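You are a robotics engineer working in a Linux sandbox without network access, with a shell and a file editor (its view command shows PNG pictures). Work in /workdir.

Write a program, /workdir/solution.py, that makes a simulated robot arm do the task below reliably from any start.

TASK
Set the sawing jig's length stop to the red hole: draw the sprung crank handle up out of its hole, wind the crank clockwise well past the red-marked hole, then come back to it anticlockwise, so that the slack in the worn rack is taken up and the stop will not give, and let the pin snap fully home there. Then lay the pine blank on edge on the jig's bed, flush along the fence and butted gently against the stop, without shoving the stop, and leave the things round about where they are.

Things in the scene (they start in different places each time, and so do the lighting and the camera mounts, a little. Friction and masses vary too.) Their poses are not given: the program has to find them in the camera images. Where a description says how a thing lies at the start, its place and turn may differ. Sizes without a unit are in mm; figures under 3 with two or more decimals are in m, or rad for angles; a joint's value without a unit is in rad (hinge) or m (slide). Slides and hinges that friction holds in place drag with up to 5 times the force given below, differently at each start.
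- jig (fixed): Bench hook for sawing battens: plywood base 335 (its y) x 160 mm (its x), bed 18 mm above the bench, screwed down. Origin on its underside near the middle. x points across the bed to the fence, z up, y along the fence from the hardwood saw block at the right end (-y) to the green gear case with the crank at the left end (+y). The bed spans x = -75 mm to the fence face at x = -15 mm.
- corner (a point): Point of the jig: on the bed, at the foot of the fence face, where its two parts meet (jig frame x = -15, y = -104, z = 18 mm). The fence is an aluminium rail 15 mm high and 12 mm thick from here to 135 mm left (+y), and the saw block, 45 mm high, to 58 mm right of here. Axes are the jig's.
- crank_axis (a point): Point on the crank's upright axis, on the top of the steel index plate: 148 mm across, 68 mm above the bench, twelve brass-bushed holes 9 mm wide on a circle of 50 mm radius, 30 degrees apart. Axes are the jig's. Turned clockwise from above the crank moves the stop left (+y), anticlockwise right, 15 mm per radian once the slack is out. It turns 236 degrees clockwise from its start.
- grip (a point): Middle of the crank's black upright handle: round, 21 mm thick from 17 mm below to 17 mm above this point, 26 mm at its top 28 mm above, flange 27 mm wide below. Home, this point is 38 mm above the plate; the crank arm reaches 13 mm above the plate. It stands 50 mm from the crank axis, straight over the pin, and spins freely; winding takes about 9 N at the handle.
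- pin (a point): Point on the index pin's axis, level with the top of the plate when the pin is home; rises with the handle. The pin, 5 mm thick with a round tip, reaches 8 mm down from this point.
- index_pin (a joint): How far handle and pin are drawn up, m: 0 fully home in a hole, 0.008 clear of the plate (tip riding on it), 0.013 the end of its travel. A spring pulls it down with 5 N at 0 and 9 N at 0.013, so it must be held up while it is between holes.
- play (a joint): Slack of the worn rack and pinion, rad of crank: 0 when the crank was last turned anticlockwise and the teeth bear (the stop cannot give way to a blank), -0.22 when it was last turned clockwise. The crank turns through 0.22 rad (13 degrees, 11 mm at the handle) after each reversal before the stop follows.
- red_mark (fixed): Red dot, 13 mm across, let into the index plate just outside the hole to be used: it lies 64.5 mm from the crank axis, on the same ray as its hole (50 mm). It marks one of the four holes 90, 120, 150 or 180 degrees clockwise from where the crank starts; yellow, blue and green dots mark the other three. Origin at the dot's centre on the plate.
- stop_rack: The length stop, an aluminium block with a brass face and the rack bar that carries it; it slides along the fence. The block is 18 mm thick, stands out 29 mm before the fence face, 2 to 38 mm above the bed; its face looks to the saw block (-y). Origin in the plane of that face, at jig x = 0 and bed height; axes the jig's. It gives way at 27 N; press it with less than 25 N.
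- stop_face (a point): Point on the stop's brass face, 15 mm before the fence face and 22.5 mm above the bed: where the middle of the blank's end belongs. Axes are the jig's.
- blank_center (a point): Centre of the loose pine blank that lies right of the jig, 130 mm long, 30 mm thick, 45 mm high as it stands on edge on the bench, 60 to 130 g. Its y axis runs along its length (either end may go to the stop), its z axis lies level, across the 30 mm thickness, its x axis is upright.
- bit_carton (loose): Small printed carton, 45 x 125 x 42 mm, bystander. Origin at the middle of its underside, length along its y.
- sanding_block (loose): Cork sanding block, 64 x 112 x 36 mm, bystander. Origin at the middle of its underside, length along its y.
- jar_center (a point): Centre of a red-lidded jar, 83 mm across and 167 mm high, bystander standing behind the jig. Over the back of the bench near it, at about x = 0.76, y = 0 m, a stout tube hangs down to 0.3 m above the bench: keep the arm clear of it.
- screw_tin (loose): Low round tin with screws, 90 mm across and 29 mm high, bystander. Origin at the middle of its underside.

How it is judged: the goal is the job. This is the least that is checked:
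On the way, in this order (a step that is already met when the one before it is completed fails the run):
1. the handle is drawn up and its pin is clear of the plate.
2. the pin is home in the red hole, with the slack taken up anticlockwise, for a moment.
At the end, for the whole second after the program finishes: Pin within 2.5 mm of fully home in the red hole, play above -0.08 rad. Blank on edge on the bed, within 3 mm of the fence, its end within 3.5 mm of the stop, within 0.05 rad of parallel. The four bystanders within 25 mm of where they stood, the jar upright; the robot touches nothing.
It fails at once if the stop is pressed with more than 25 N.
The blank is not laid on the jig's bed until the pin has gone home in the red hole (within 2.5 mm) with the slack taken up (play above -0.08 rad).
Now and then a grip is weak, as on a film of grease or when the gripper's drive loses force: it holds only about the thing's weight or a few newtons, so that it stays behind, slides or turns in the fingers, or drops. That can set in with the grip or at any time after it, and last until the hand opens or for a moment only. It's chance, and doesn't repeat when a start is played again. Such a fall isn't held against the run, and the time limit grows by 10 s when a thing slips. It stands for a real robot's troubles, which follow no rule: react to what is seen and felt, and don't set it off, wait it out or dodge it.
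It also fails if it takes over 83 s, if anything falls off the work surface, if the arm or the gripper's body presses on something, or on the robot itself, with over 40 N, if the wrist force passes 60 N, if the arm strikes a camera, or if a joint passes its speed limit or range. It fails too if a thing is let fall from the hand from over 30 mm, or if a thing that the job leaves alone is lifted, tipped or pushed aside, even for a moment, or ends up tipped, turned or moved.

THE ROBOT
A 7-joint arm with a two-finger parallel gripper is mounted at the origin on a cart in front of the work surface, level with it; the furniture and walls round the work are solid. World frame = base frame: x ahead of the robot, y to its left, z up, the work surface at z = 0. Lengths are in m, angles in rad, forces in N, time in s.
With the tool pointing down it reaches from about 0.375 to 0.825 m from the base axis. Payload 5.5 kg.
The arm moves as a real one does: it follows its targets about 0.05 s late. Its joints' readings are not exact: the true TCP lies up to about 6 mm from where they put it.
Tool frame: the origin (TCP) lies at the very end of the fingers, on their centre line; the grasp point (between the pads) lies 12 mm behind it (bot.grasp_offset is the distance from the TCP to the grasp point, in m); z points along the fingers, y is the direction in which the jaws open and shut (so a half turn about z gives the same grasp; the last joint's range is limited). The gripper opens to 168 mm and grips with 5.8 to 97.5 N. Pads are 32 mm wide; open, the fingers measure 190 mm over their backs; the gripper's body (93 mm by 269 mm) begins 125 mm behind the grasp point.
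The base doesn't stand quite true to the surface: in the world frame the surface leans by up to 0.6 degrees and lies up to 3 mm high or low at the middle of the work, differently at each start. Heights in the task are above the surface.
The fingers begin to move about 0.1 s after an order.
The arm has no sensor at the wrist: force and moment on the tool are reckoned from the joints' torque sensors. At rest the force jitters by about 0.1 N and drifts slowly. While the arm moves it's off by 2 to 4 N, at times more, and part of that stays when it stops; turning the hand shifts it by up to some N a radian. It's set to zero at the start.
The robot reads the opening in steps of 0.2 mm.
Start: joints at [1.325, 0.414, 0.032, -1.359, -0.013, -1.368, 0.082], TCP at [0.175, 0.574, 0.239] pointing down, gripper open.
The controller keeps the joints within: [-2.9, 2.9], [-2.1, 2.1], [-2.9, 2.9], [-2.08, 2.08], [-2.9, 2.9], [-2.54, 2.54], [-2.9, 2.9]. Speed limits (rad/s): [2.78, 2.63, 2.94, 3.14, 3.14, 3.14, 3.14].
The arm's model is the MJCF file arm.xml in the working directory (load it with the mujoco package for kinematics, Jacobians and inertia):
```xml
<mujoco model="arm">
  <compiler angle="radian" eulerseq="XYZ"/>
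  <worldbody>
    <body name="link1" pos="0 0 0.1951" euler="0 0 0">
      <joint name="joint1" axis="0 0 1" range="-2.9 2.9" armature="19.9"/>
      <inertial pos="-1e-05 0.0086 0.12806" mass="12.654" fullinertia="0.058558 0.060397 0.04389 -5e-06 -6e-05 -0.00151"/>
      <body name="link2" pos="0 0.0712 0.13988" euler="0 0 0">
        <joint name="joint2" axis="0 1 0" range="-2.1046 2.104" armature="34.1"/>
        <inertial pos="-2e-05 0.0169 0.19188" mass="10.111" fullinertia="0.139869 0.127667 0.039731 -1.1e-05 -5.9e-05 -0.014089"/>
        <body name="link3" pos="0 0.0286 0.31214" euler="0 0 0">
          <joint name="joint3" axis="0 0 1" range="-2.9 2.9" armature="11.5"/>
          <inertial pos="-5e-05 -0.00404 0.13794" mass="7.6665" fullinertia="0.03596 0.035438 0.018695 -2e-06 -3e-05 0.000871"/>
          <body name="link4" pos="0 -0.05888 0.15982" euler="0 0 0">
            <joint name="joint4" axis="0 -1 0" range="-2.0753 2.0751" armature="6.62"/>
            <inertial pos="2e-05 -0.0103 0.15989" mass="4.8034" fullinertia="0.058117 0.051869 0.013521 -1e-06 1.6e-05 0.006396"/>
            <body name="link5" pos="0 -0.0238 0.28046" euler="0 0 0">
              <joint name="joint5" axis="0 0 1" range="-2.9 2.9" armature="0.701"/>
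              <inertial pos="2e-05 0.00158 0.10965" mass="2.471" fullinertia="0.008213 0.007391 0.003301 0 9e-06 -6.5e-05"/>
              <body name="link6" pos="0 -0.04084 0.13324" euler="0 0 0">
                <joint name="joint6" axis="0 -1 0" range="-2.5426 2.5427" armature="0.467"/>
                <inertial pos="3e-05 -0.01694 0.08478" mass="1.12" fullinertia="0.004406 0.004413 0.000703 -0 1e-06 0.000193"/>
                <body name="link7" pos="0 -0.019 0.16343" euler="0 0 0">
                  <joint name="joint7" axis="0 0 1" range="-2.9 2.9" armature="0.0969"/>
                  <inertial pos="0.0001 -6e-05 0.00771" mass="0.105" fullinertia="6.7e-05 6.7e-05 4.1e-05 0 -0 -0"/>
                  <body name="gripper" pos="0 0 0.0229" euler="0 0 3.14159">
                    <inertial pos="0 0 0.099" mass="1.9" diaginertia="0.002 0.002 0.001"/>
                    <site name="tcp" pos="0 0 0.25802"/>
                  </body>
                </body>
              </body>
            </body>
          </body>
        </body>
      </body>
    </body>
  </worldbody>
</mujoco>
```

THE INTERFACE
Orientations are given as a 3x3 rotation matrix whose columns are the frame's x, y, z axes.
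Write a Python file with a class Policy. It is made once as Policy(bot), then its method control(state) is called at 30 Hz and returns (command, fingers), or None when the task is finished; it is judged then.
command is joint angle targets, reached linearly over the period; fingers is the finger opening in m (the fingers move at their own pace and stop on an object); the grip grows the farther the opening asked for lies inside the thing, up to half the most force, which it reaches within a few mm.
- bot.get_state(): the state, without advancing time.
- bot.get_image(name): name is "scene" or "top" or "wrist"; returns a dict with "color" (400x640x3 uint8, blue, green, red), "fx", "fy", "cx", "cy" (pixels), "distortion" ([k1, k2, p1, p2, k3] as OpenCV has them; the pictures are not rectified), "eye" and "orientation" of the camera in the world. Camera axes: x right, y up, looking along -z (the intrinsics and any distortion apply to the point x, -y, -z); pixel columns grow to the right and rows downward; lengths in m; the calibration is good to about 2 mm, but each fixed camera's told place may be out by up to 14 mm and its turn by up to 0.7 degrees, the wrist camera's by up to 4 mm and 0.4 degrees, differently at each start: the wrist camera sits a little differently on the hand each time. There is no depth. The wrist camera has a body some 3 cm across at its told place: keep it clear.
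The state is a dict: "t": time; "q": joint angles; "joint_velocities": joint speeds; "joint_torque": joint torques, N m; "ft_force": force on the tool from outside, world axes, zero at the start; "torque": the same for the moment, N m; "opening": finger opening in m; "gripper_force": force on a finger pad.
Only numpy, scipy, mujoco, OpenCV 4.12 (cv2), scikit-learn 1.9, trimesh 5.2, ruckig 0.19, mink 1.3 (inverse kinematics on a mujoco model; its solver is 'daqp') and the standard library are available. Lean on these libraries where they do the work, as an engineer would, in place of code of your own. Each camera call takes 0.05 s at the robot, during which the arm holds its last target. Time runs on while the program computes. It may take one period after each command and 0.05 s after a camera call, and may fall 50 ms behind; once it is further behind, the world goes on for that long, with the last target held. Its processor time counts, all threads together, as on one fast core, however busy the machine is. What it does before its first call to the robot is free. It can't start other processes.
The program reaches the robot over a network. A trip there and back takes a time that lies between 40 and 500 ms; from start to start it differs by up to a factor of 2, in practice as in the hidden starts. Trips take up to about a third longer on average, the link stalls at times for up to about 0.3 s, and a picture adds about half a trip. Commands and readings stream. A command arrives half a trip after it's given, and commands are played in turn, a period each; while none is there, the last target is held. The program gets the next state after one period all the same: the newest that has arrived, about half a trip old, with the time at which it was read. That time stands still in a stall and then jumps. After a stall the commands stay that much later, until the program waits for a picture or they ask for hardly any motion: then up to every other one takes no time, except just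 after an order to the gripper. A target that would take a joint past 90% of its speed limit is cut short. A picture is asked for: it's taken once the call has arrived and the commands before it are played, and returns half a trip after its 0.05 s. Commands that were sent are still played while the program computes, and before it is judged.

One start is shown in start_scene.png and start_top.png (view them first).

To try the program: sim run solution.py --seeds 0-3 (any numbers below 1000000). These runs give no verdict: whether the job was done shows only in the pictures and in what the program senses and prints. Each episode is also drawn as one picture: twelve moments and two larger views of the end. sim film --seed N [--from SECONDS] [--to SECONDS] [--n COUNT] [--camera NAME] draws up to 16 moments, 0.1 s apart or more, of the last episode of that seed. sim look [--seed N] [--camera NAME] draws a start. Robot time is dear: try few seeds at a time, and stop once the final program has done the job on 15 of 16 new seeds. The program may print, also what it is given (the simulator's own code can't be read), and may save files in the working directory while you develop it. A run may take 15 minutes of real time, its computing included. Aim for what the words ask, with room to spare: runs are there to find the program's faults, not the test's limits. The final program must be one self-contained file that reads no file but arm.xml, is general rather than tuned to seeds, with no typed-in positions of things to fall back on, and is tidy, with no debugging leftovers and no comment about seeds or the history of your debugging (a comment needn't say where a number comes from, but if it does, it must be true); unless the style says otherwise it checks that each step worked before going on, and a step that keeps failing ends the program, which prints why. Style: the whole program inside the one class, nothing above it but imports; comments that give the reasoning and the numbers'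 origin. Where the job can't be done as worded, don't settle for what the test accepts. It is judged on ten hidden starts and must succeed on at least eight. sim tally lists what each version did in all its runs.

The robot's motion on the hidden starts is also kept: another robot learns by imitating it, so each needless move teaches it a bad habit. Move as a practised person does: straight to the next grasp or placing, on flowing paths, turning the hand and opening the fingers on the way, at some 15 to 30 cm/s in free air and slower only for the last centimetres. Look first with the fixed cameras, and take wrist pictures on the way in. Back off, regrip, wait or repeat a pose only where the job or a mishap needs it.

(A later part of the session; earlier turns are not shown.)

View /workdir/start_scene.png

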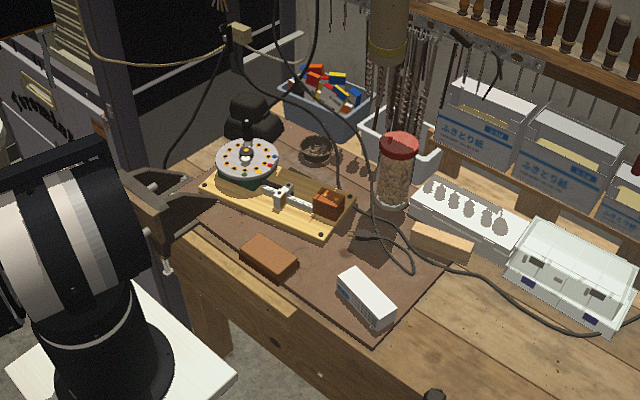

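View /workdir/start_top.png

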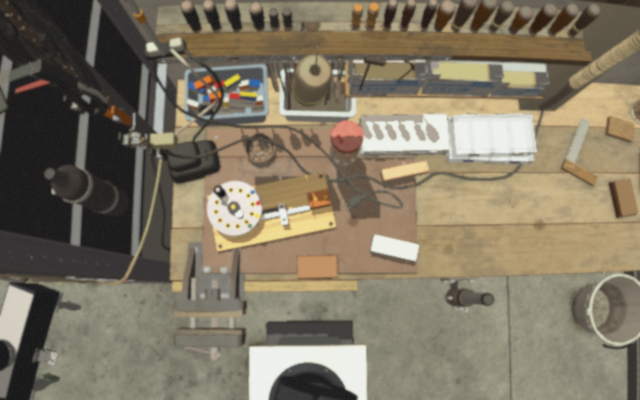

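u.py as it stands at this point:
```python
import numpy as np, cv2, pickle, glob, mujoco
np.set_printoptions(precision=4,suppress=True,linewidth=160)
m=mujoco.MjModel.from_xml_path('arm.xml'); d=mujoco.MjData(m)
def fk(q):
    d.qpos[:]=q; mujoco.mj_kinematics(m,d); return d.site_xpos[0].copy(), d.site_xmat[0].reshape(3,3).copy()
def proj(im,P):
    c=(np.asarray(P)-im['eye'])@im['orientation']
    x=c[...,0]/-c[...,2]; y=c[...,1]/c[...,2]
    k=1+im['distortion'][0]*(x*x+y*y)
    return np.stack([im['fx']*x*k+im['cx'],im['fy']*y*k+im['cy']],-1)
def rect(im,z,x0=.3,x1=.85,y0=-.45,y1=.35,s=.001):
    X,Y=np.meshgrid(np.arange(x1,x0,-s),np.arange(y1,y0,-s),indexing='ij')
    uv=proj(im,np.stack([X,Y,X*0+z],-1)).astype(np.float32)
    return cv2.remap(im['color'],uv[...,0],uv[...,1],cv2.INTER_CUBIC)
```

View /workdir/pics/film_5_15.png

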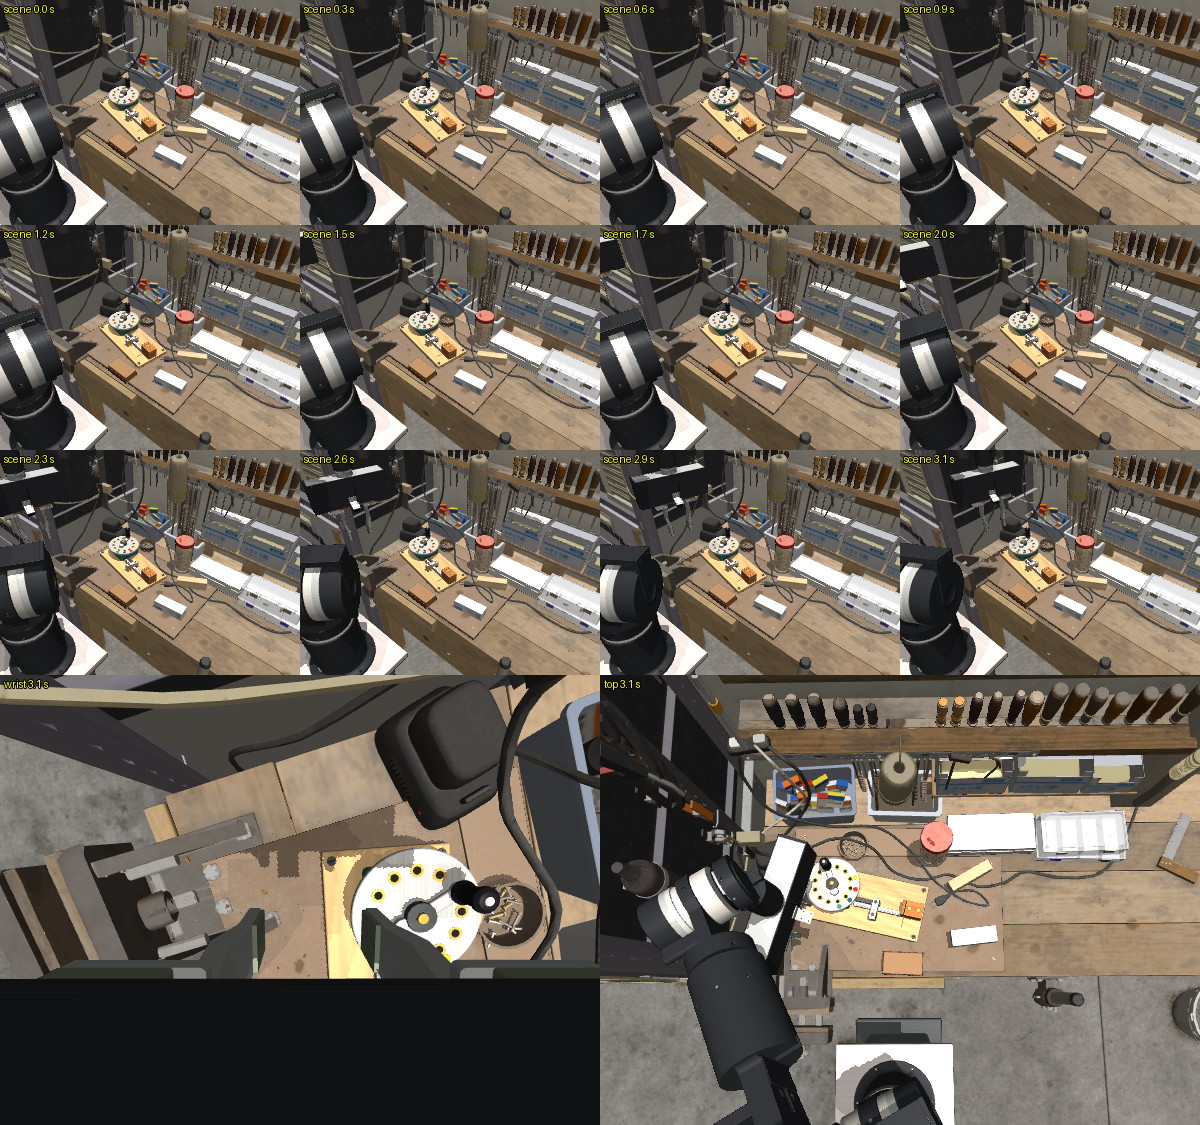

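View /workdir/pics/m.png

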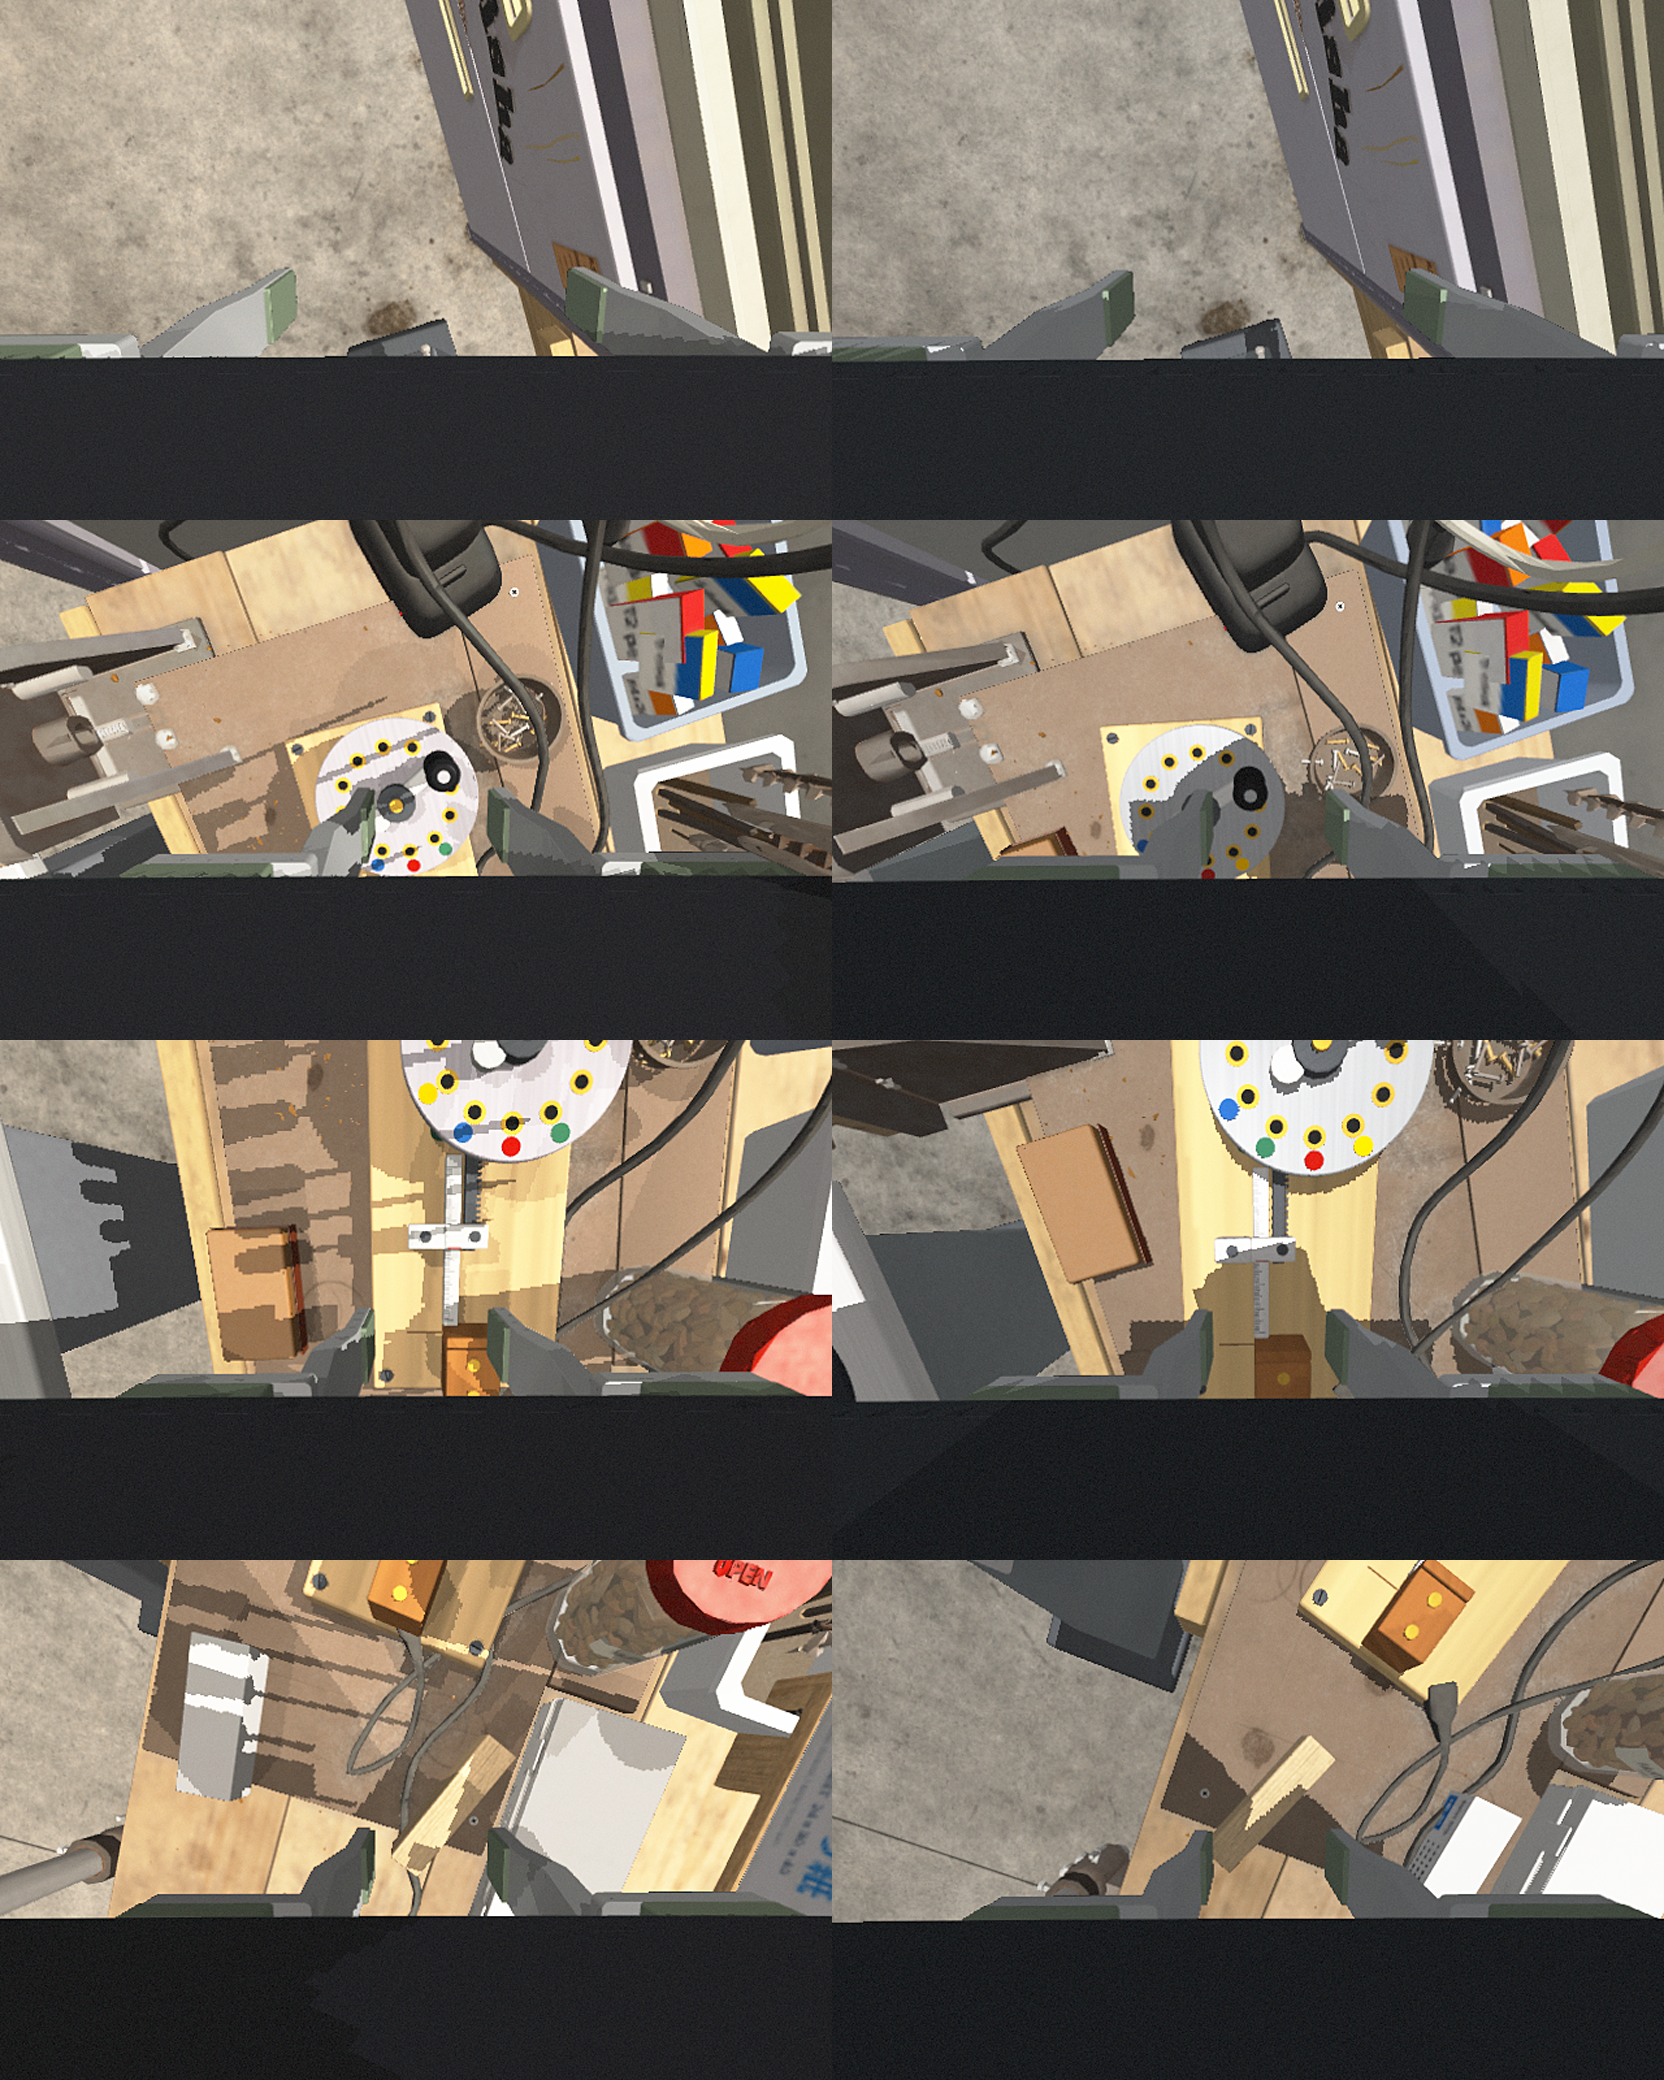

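```bash
cd /workdir; cat > a2.py <<'E'
from u import *
from scipy.optimize import least_squares
S=[pickle.load(open(f,'rb'))['top'] for f in sorted(glob.glob('data/start*'))]+[pickle.load(open(f,'rb'))[1][0] for f in sorted(glob.glob('data/run*'))]
o=[]
for im in S:
    I=(255*(im['color']/255.)**.5).astype(np.uint8); I=cv2.resize(I[60:300,:260],None,fx=3,fy=3,interpolation=cv2.INTER_CUBIC); print(im['eye'])
    for (x,y),col in (((.48,.385),(0,0,255)),((.48,.42),(0,255,0))):
        for z in np.arange(0,.9,.1):
            u=(proj(im,[x,y,z])-[0,60])*3; cv2.circle(I,tuple(int(a) for a in u),4 if abs(z-.5)<.01 else 2,col,-1)
    o.append(I)
cv2.imwrite('pics/m.png',np.vstack([np.hstack(o[:2]),np.hstack(o[2:4])]))
E
python a2.py; sim film --seed 15 --from 3.0 --to 3.13 --n 1 --camera top
```

View /workdir/pics/m.png

```text
[ 0.3415 -0.0154  1.38  ]
[ 0.3404 -0.0162  1.3921]
[ 0.3245 -0.004   1.3976]
[ 0.3404 -0.0162  1.3921]
picture: /workdir/pics/part_0_15.png
```

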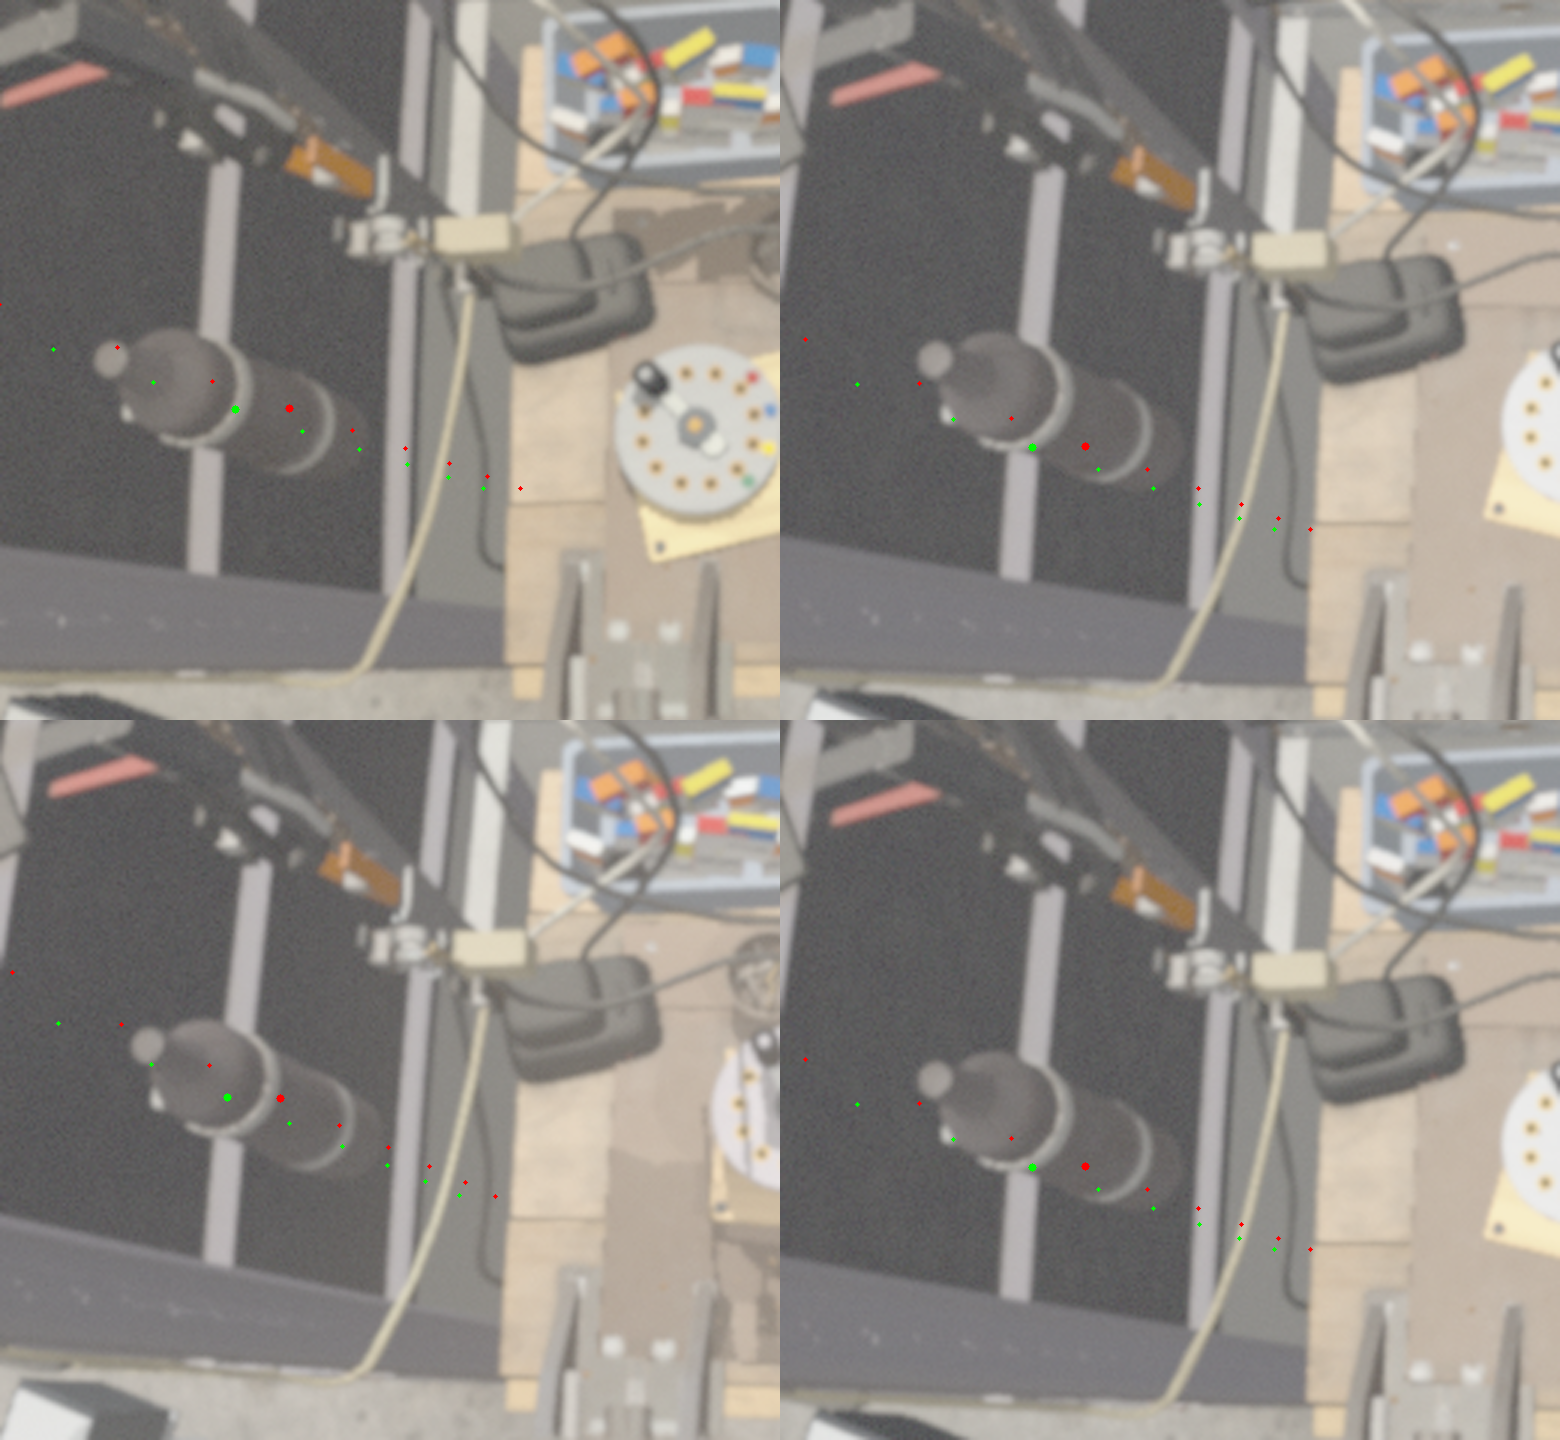

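```bash
cd /workdir; cat > a2.py <<'E'
from u import *
S=[]
for f in sorted(glob.glob('data/start*')):
    D=pickle.load(open(f,'rb')); D['wrist']['st']=D['st']; S.append(D['wrist'])
for f in sorted(glob.glob('data/run*')):
    S+=[p for p in pickle.load(open(f,'rb'))[1] if p['name']=='wrist'][:4:3]
o=[]
for im in S:
    p,R=fk(im['st']['q']); w=im['st']['opening']/2; print(w,R.T@(im['eye']-p),(R.T@im['orientation'])[:,2]); row=[]
    for sg in(-1,1):
        P=np.array([[x,sg*w,z] for x,z in((.016,0),(-.016,0),(-.016,-.04),(.016,-.04))])
        uv=proj(im,p+P@R.T); c=uv.mean(0).astype(int)-[28,32]
        I=cv2.resize(im['color'][c[1]:c[1]+64,c[0]:c[0]+56],None,fx=8,fy=8,interpolation=cv2.INTER_CUBIC); I=(255*(I/255.)**.7).astype(np.uint8)
        for u in uv: cv2.circle(I,tuple(((u-c+.5)*8).astype(int)),3,(0,0,255),-1)
        row.append(I)
    o.append(np.hstack(row))
cv2.imwrite('pics/m.png',np.vstack([np.hstack(o[i:i+2]) for i in (0,2,4)]))
E
python a2.py
```

View /workdir/pics/m.png

```text
0.08383399999999999 [ 0.0682 -0.0135 -0.2382] [ 0.1882 -0.0003 -0.9821]
0.08383399999999999 [ 0.0682 -0.0135 -0.2386] [ 0.1876 -0.0003 -0.9822]
0.08383399999999999 [ 0.0683 -0.0135 -0.2381] [ 0.1883 -0.0003 -0.9821]
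0.0349865 [ 0.0682 -0.0134 -0.2382] [ 0.1886 -0.0007 -0.9821]
0.08383399999999999 [ 0.0682 -0.0135 -0.2381] [ 0.1884 -0.0003 -0.9821]
0.0349865 [ 0.0683 -0.0136 -0.2384] [ 0.189 -0.001 -0.982]
```

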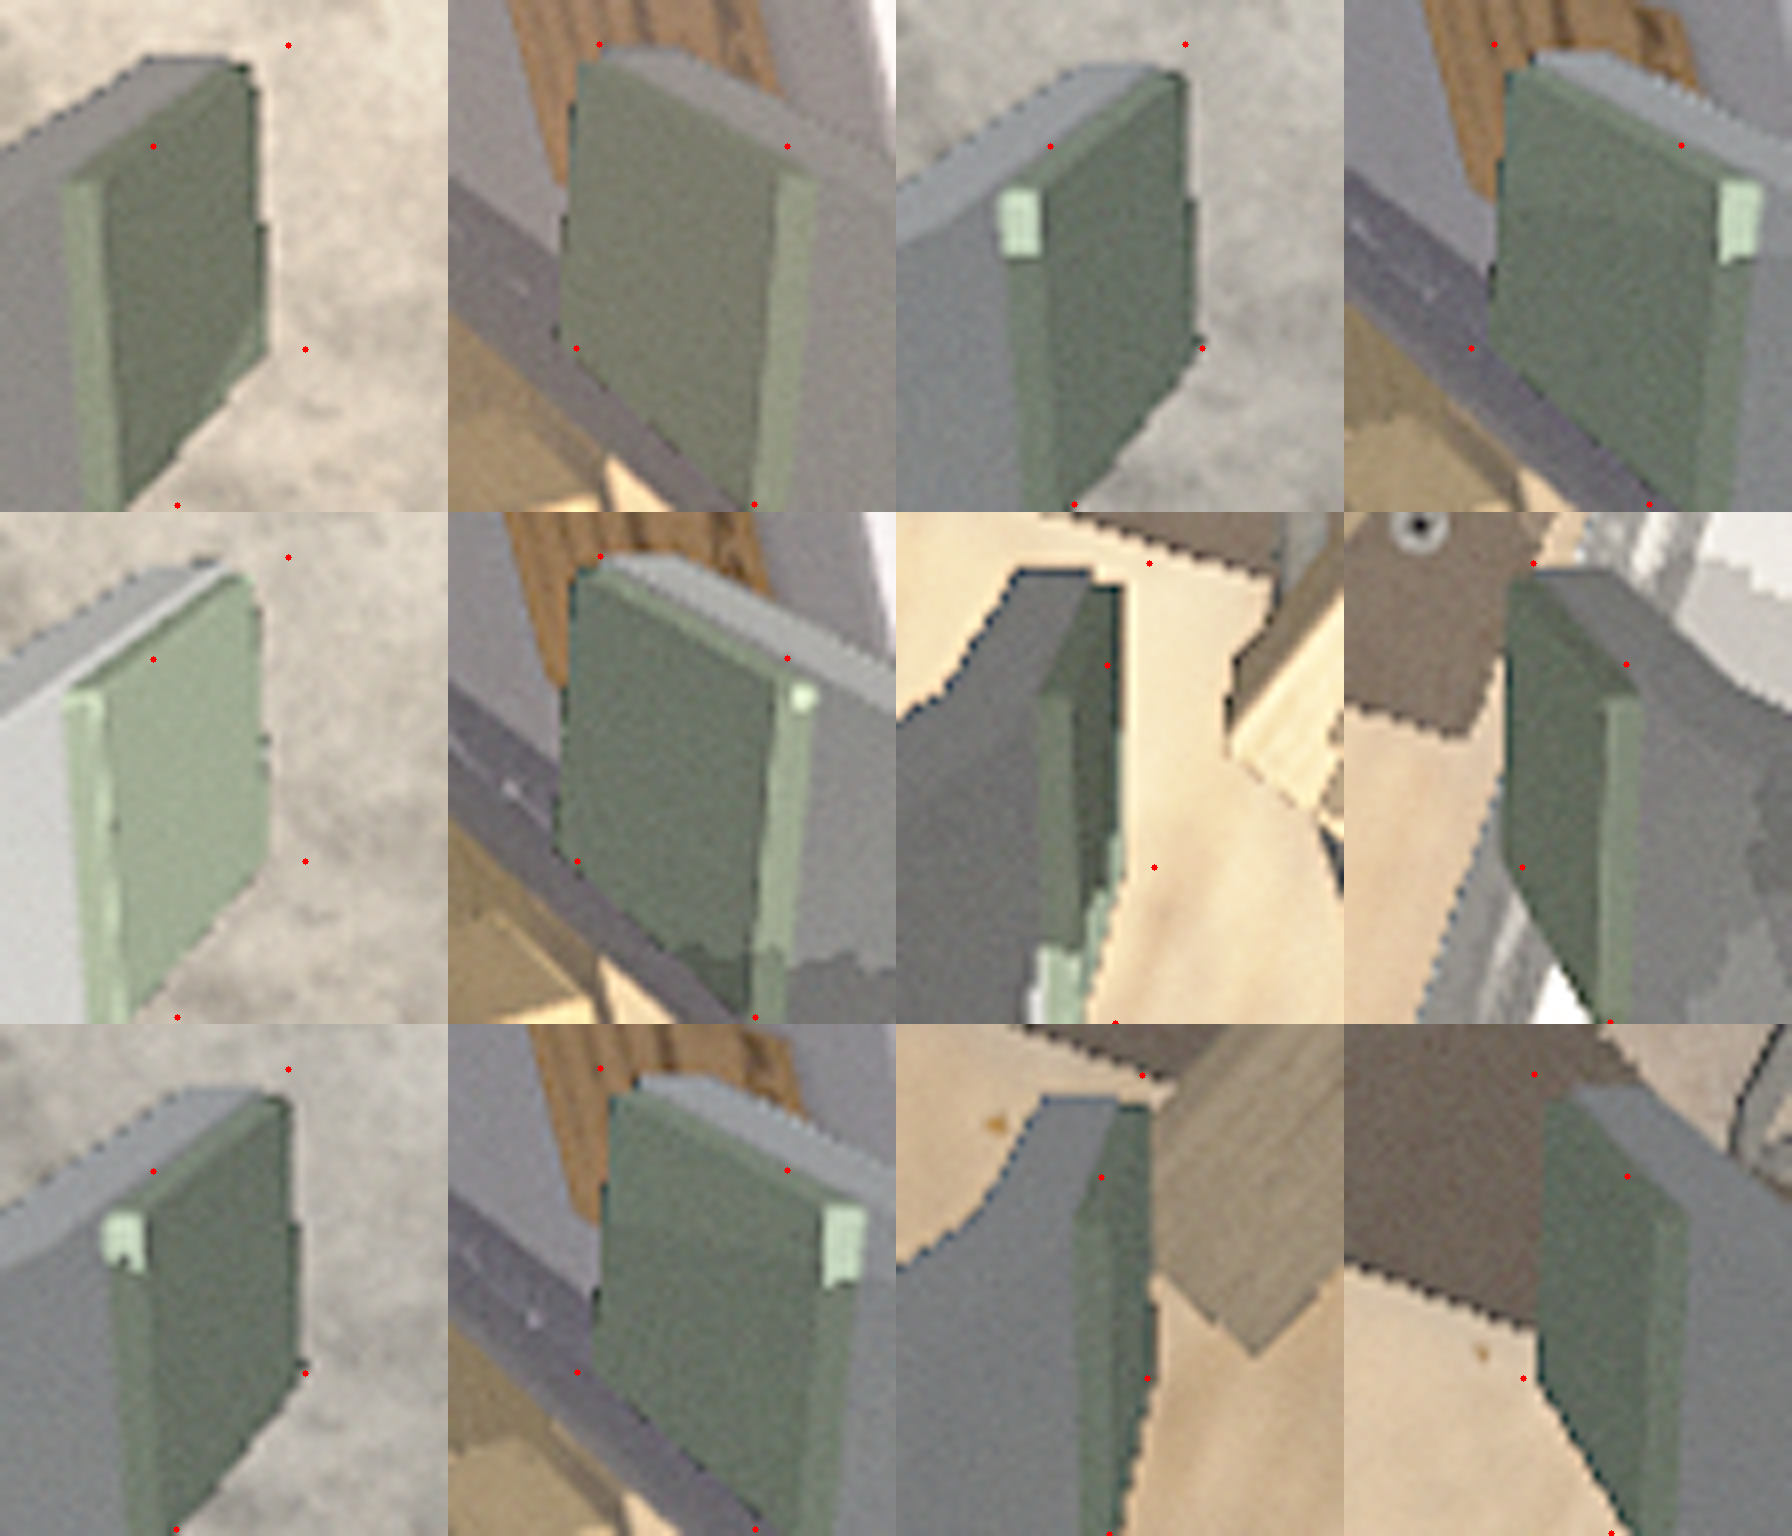

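```bash
cd /workdir; cat > a3.py <<'E'
from u import *
from scipy.optimize import minimize, least_squares
from scipy.spatial.transform import Rotation
S=[]
for f in sorted(glob.glob('data/start*')):
    D=pickle.load(open(f,'rb')); D['wrist']['st']=D['st']; S.append(D['wrist'])
for f in sorted(glob.glob('data/run*')):
    S+=[p for p in pickle.load(open(f,'rb'))[1] if p['name']=='wrist'][:4]
def samp(I,uv):
    s=uv.shape[:-1]; uv=uv.reshape(-1,1,2).astype(np.float32)
    from scipy.ndimage import map_coordinates
    return map_coordinates(I,[uv[:,0,1],uv[:,0,0]],order=1,mode='nearest').reshape(s)
def pad(im,x,shape):
    a,t,l=shape
    p,R=fk(im['st']['q']); w=im['st']['opening']/2
    cam=dict(im,eye=im['eye']+R@x[:3]*1e-3,orientation=R@Rotation.from_rotvec([0,0,x[3]*.01]).as_matrix()@R.T@im['orientation'])
    H=np.array([[-a,w,0],[a,w,0],[a,w+t,0],[a,w+t,-l],[-a,w+t,-l],[-a,w,-l],[-a,w,0]])
    return [proj(cam,p+(H*[1,s,1])@R.T) for s in(-1,1)]
def score(g,polys):
    tot=0
    for P in polys:
        d=np.diff(P,axis=0); n=d[:,::-1]*[1,-1]; L=np.linalg.norm(d,axis=1); n/=L[:,None]; n*=np.sign(((P[:-1]-P.mean(0))*n).sum(1))[:,None]
        pts=P[:-1,None]+d[:,None]*np.linspace(.1,.9,14)[:,None]
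        tot+=((samp(g,pts-n[:,None])-samp(g,pts+n[:,None])).mean(1)*L).sum()/L.sum()
    return tot
for im in S:
    L=np.log(im['color'].astype(np.float32)+8); g=cv2.GaussianBlur(np.clip(L[...,1]-np.maximum(L[...,0],L[...,2]),0,.07),(0,0),1.)
    sh=(.0145,.0035,.046)
    x=max((np.array([i,j,0,0.]) for i in np.arange(-6,7,1.5) for j in np.arange(-6,7,1.5)),key=lambda x:score(g,pad(im,x,sh)))
    r=minimize(lambda x:-score(g,pad(im,x[:4],np.array(sh)+x[4:]*1e-3)),np.r_[x,0,0,0],method='Powell')
    r2=minimize(lambda x:-score(g,pad(im,x[:4],(.0145,.0035,.046))),x,method='Powell')
    print(round(im['st']['opening'],3),r.x[:4],np.array(sh)*1e3+r.x[4:],round(r.fun,3),r2.x)
cv2.imwrite('pics/m.png',cv2.resize(g[170:300,150:500]*255/.07,None,fx=4,fy=4))
E
python a3.py
```

```text
0.168 [-0.285   3.2682  1.5479  0.2959] [14.6609  2.094  45.5777] -0.046 [ 0.2417  2.9456 -1.2031  0.0867]
0.168 [ 0.4619 -0.3068  2.9291  0.3527] [14.7758  2.8406 43.882 ] -0.084 [ 0.6221 -0.739   0.0944  0.0952]
0.168 [-0.3649  3.3109  1.3804  0.3773] [14.825   2.2659 45.2654] -0.083 [ 0.0208  3.0523 -1.3234  0.2869]
0.07 [-0.9142  2.8356  2.4775  0.0183] [14.2925  2.6048 43.9892] -0.079 [ 0.0757  2.5497 -2.3199 -0.0578]
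0.07 [-0.7179  2.9126  2.6609 -0.0182] [14.3031  2.5109 44.2106] -0.08 [ 0.4774  2.8568 -2.1585  0.1918]
0.07 [-0.4514  2.6881  1.861  -0.0363] [14.27    2.6614 44.3784] -0.079 [ 0.5004  2.6698 -2.324   0.1666]
0.168 [ 0.2654 -0.2724  2.4261  0.3539] [14.9132  2.1963 45.3592] -0.083 [ 0.7181 -0.6734 -0.2425  0.1391]
0.07 [ 0.609  -0.9866  0.9078  0.0041] [14.6153  3.0362 44.1602] -0.083 [ 1.0767 -1.0205 -1.9236  0.0781]
0.07 [-0.0327 -0.5228  3.9609  0.1333] [14.5034  2.4915 43.8623] -0.082 [ 1.1189 -0.783  -1.2091  0.1333]
0.07 [ 0.0227 -0.9362  3.5408 -0.2235] [14.3586  2.5311 44.4072] -0.083 [ 1.2568 -0.9813 -1.1299  0.0772]
[ WARN:0@6.218] global loadsave.cpp:1063 imwrite_ Unsupported depth image for selected encoder is fallbacked to CV_8U.
```

```bash
cd /workdir; cat > a4.py <<'E'
exec(open('a3.py').read().split('for im in S:')[0])
exec(open('a.py').read().split('def plan')[1].join(['def plan','']).split('ims=[]')[0])
def calib(im):
    L=np.log(im['color'].astype(np.float32)+8); g=cv2.GaussianBlur(np.clip(L[...,1]-np.maximum(L[...,0],L[...,2]),0,.07),(0,0),1.)
    sh=(.0146,.0025,.0443)
    x=max((np.array([i,j,0,0.]) for i in np.arange(-6,7,1.5) for j in np.arange(-6,7,1.5)),key=lambda x:score(g,pad(im,x,sh)))
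    return minimize(lambda x:-score(g,pad(im,x[:4],sh)),x,method='Powell').x
def fix(im,x):
    p,R=fk(im['st']['q'])
    return dict(im,eye=im['eye']+R@x[:3]*1e-3,orientation=R@Rotation.from_rotvec([0,0,x[3]*.01]).as_matrix()@R.T@im['orientation'])
def holes(x):
    a=x[3]+np.arange(12)*np.pi/6
    return x[:3]+.05*np.c_[np.cos(a),np.sin(a),0*a]
def fine(im,x):
    C=im['color'].astype(np.float32)+8
    # hole: dark core in red, ring yellow
    g=np.arange(-12,12.1,.5)*1e-3; X,Y=np.meshgrid(g,g,indexing='ij')
    k=np.arange(-13,14)*.5; r=np.hypot(*np.meshgrid(k,k)); core=1/(1+np.exp((r-4.4)*3)); ring=(1-core)/(1+np.exp((r-6.5)*3)); T=(ring/ring.sum()-core/core.sum()).astype(np.float32)
    for it in range(2):
        obs=[];idx=[];sc=[]
        for i,h in enumerate(holes(x)):
            uv=proj(im,h+np.stack([X,Y,0*X],-1)).astype(np.float32)
            P=np.log(cv2.remap(C[...,2],uv[...,0],uv[...,1],cv2.INTER_LINEAR,borderMode=cv2.BORDER_REPLICATE))
            m=cv2.matchTemplate(P,T,cv2.TM_CCOEFF_NORMED); a,b=np.unravel_index(m.argmax(),m.shape); sc.append(m.max())
            if m.max()>.6 and 0<a<m.shape[0]-1 and 0<b<m.shape[1]-1:
                f=lambda v:.5*(v[0]-v[2])/(v[0]-2*v[1]+v[2])
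                o=(np.array([a+f(m[a-1:a+2,b]),b+f(m[a,b-1:b+2])])-(len(m)-1)/2)*.0005
                obs.append(proj(im,h+[*o,0])); idx.append(i)
        r=least_squares(lambda x:(proj(im,holes(x)[idx])-obs).ravel(),x,loss='soft_l1',f_scale=.3,x_scale=[1,1,1,20]); x=r.x
    print(np.round(sc,2),np.round(r.fun,2))
    return x
o=[]
for f in sorted(glob.glob('data/run*')):
    pics=pickle.load(open(f,'rb'))[1]; W=[p for p in pics if p['name']=='wrist']; c=calib(W[0]); print(c)
    t=plate(pics[0]); im=fix(W[1],c); p=plate(im); print(t[:3],p[:5])
    x=fine(im,np.array([p[0],p[1],.068,t[2]])); print(x)
    im=fix(W[2],c); x2=fine(im,x); print(x2)
    for z in (.033,.056,.063):
        X,Y=np.meshgrid(np.arange(-.08,.05,.00025),np.arange(.03,-.25,-.00025)); a=x2[3]
        P=np.stack([x2[0]+X*np.cos(a)-Y*np.sin(a),x2[1]+X*np.sin(a)+Y*np.cos(a),X*0+x2[2]-.068+z],-1); uv=proj(im,P).astype(np.float32)
        I=cv2.remap(im['color'],uv[...,0],uv[...,1],cv2.INTER_CUBIC)[:,100:420].copy()
        for y in range(0,1120,40): cv2.line(I,(0,y),(10,y),(0,0,255),1); 
        o.append(I)
cv2.imwrite('pics/m.png',np.hstack(o))
E
python a4.py
```

View /workdir/pics/m.png

```text
[-0.3509  3.251   1.7484  0.3397]
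(np.float64(0.5600000000000003), np.float64(0.10600000000000026), np.float64(-0.05498942360281944)) (np.float64(0.5720000000000003), np.float64(0.11800000000000027), np.float64(-0.05450131371617317), np.float32(0.062031616), np.float32(0.043376826))
[0.5  0.39 0.9  0.9  0.89 0.89 0.32 0.21 0.88 0.87 0.89 0.89] [-0.03  0.19 -0.12 -0.14 -0.1  -0.17  0.17 -0.02  0.06 -0.06  0.13  0.03  0.07  0.08 -0.18  0.08]
[ 0.5733  0.1176  0.066  -0.0589]
[0.61 0.41 0.33 0.38 0.21 0.28 0.64 0.92 0.92 0.9  0.92 0.91] [ 0.31  0.1   0.03  0.4  -0.07  0.01 -0.06 -0.09 -0.12 -0.18 -0.12 -0.07  0.11 -0.05]
[ 0.5747  0.1163  0.0684 -0.0649]
[ 0.3809 -0.2658  2.83    0.357 ]
(np.float64(0.5700000000000003), np.float64(0.12400000000000028), np.float64(-0.24731872975826263)) (np.float64(0.5580000000000003), np.float64(0.13000000000000028), np.float64(-0.2339077740907669), np.float32(0.06585268), np.float32(0.04693205))
[0.48 0.33 0.92 0.9  0.9  0.91 0.93 0.34 0.31 0.65 0.91 0.92] [-0.1  -0.07 -0.04 -0.06 -0.01  0.03  0.1  -0.01  0.12  0.02 -0.27 -0.01  0.1   0.09  0.04  0.02]
[ 0.5594  0.13    0.0703 -0.2335]
[0.86 0.32 0.36 0.25 0.26 0.26 0.92 0.91 0.92 0.93 0.93 0.93] [ 0.13  0.34 -0.09  0.17 -0.07  0.04 -0.01 -0.14 -0.06 -0.12  0.02 -0.08  0.07 -0.12]
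[ 0.5607  0.1288  0.0712 -0.2394]
```

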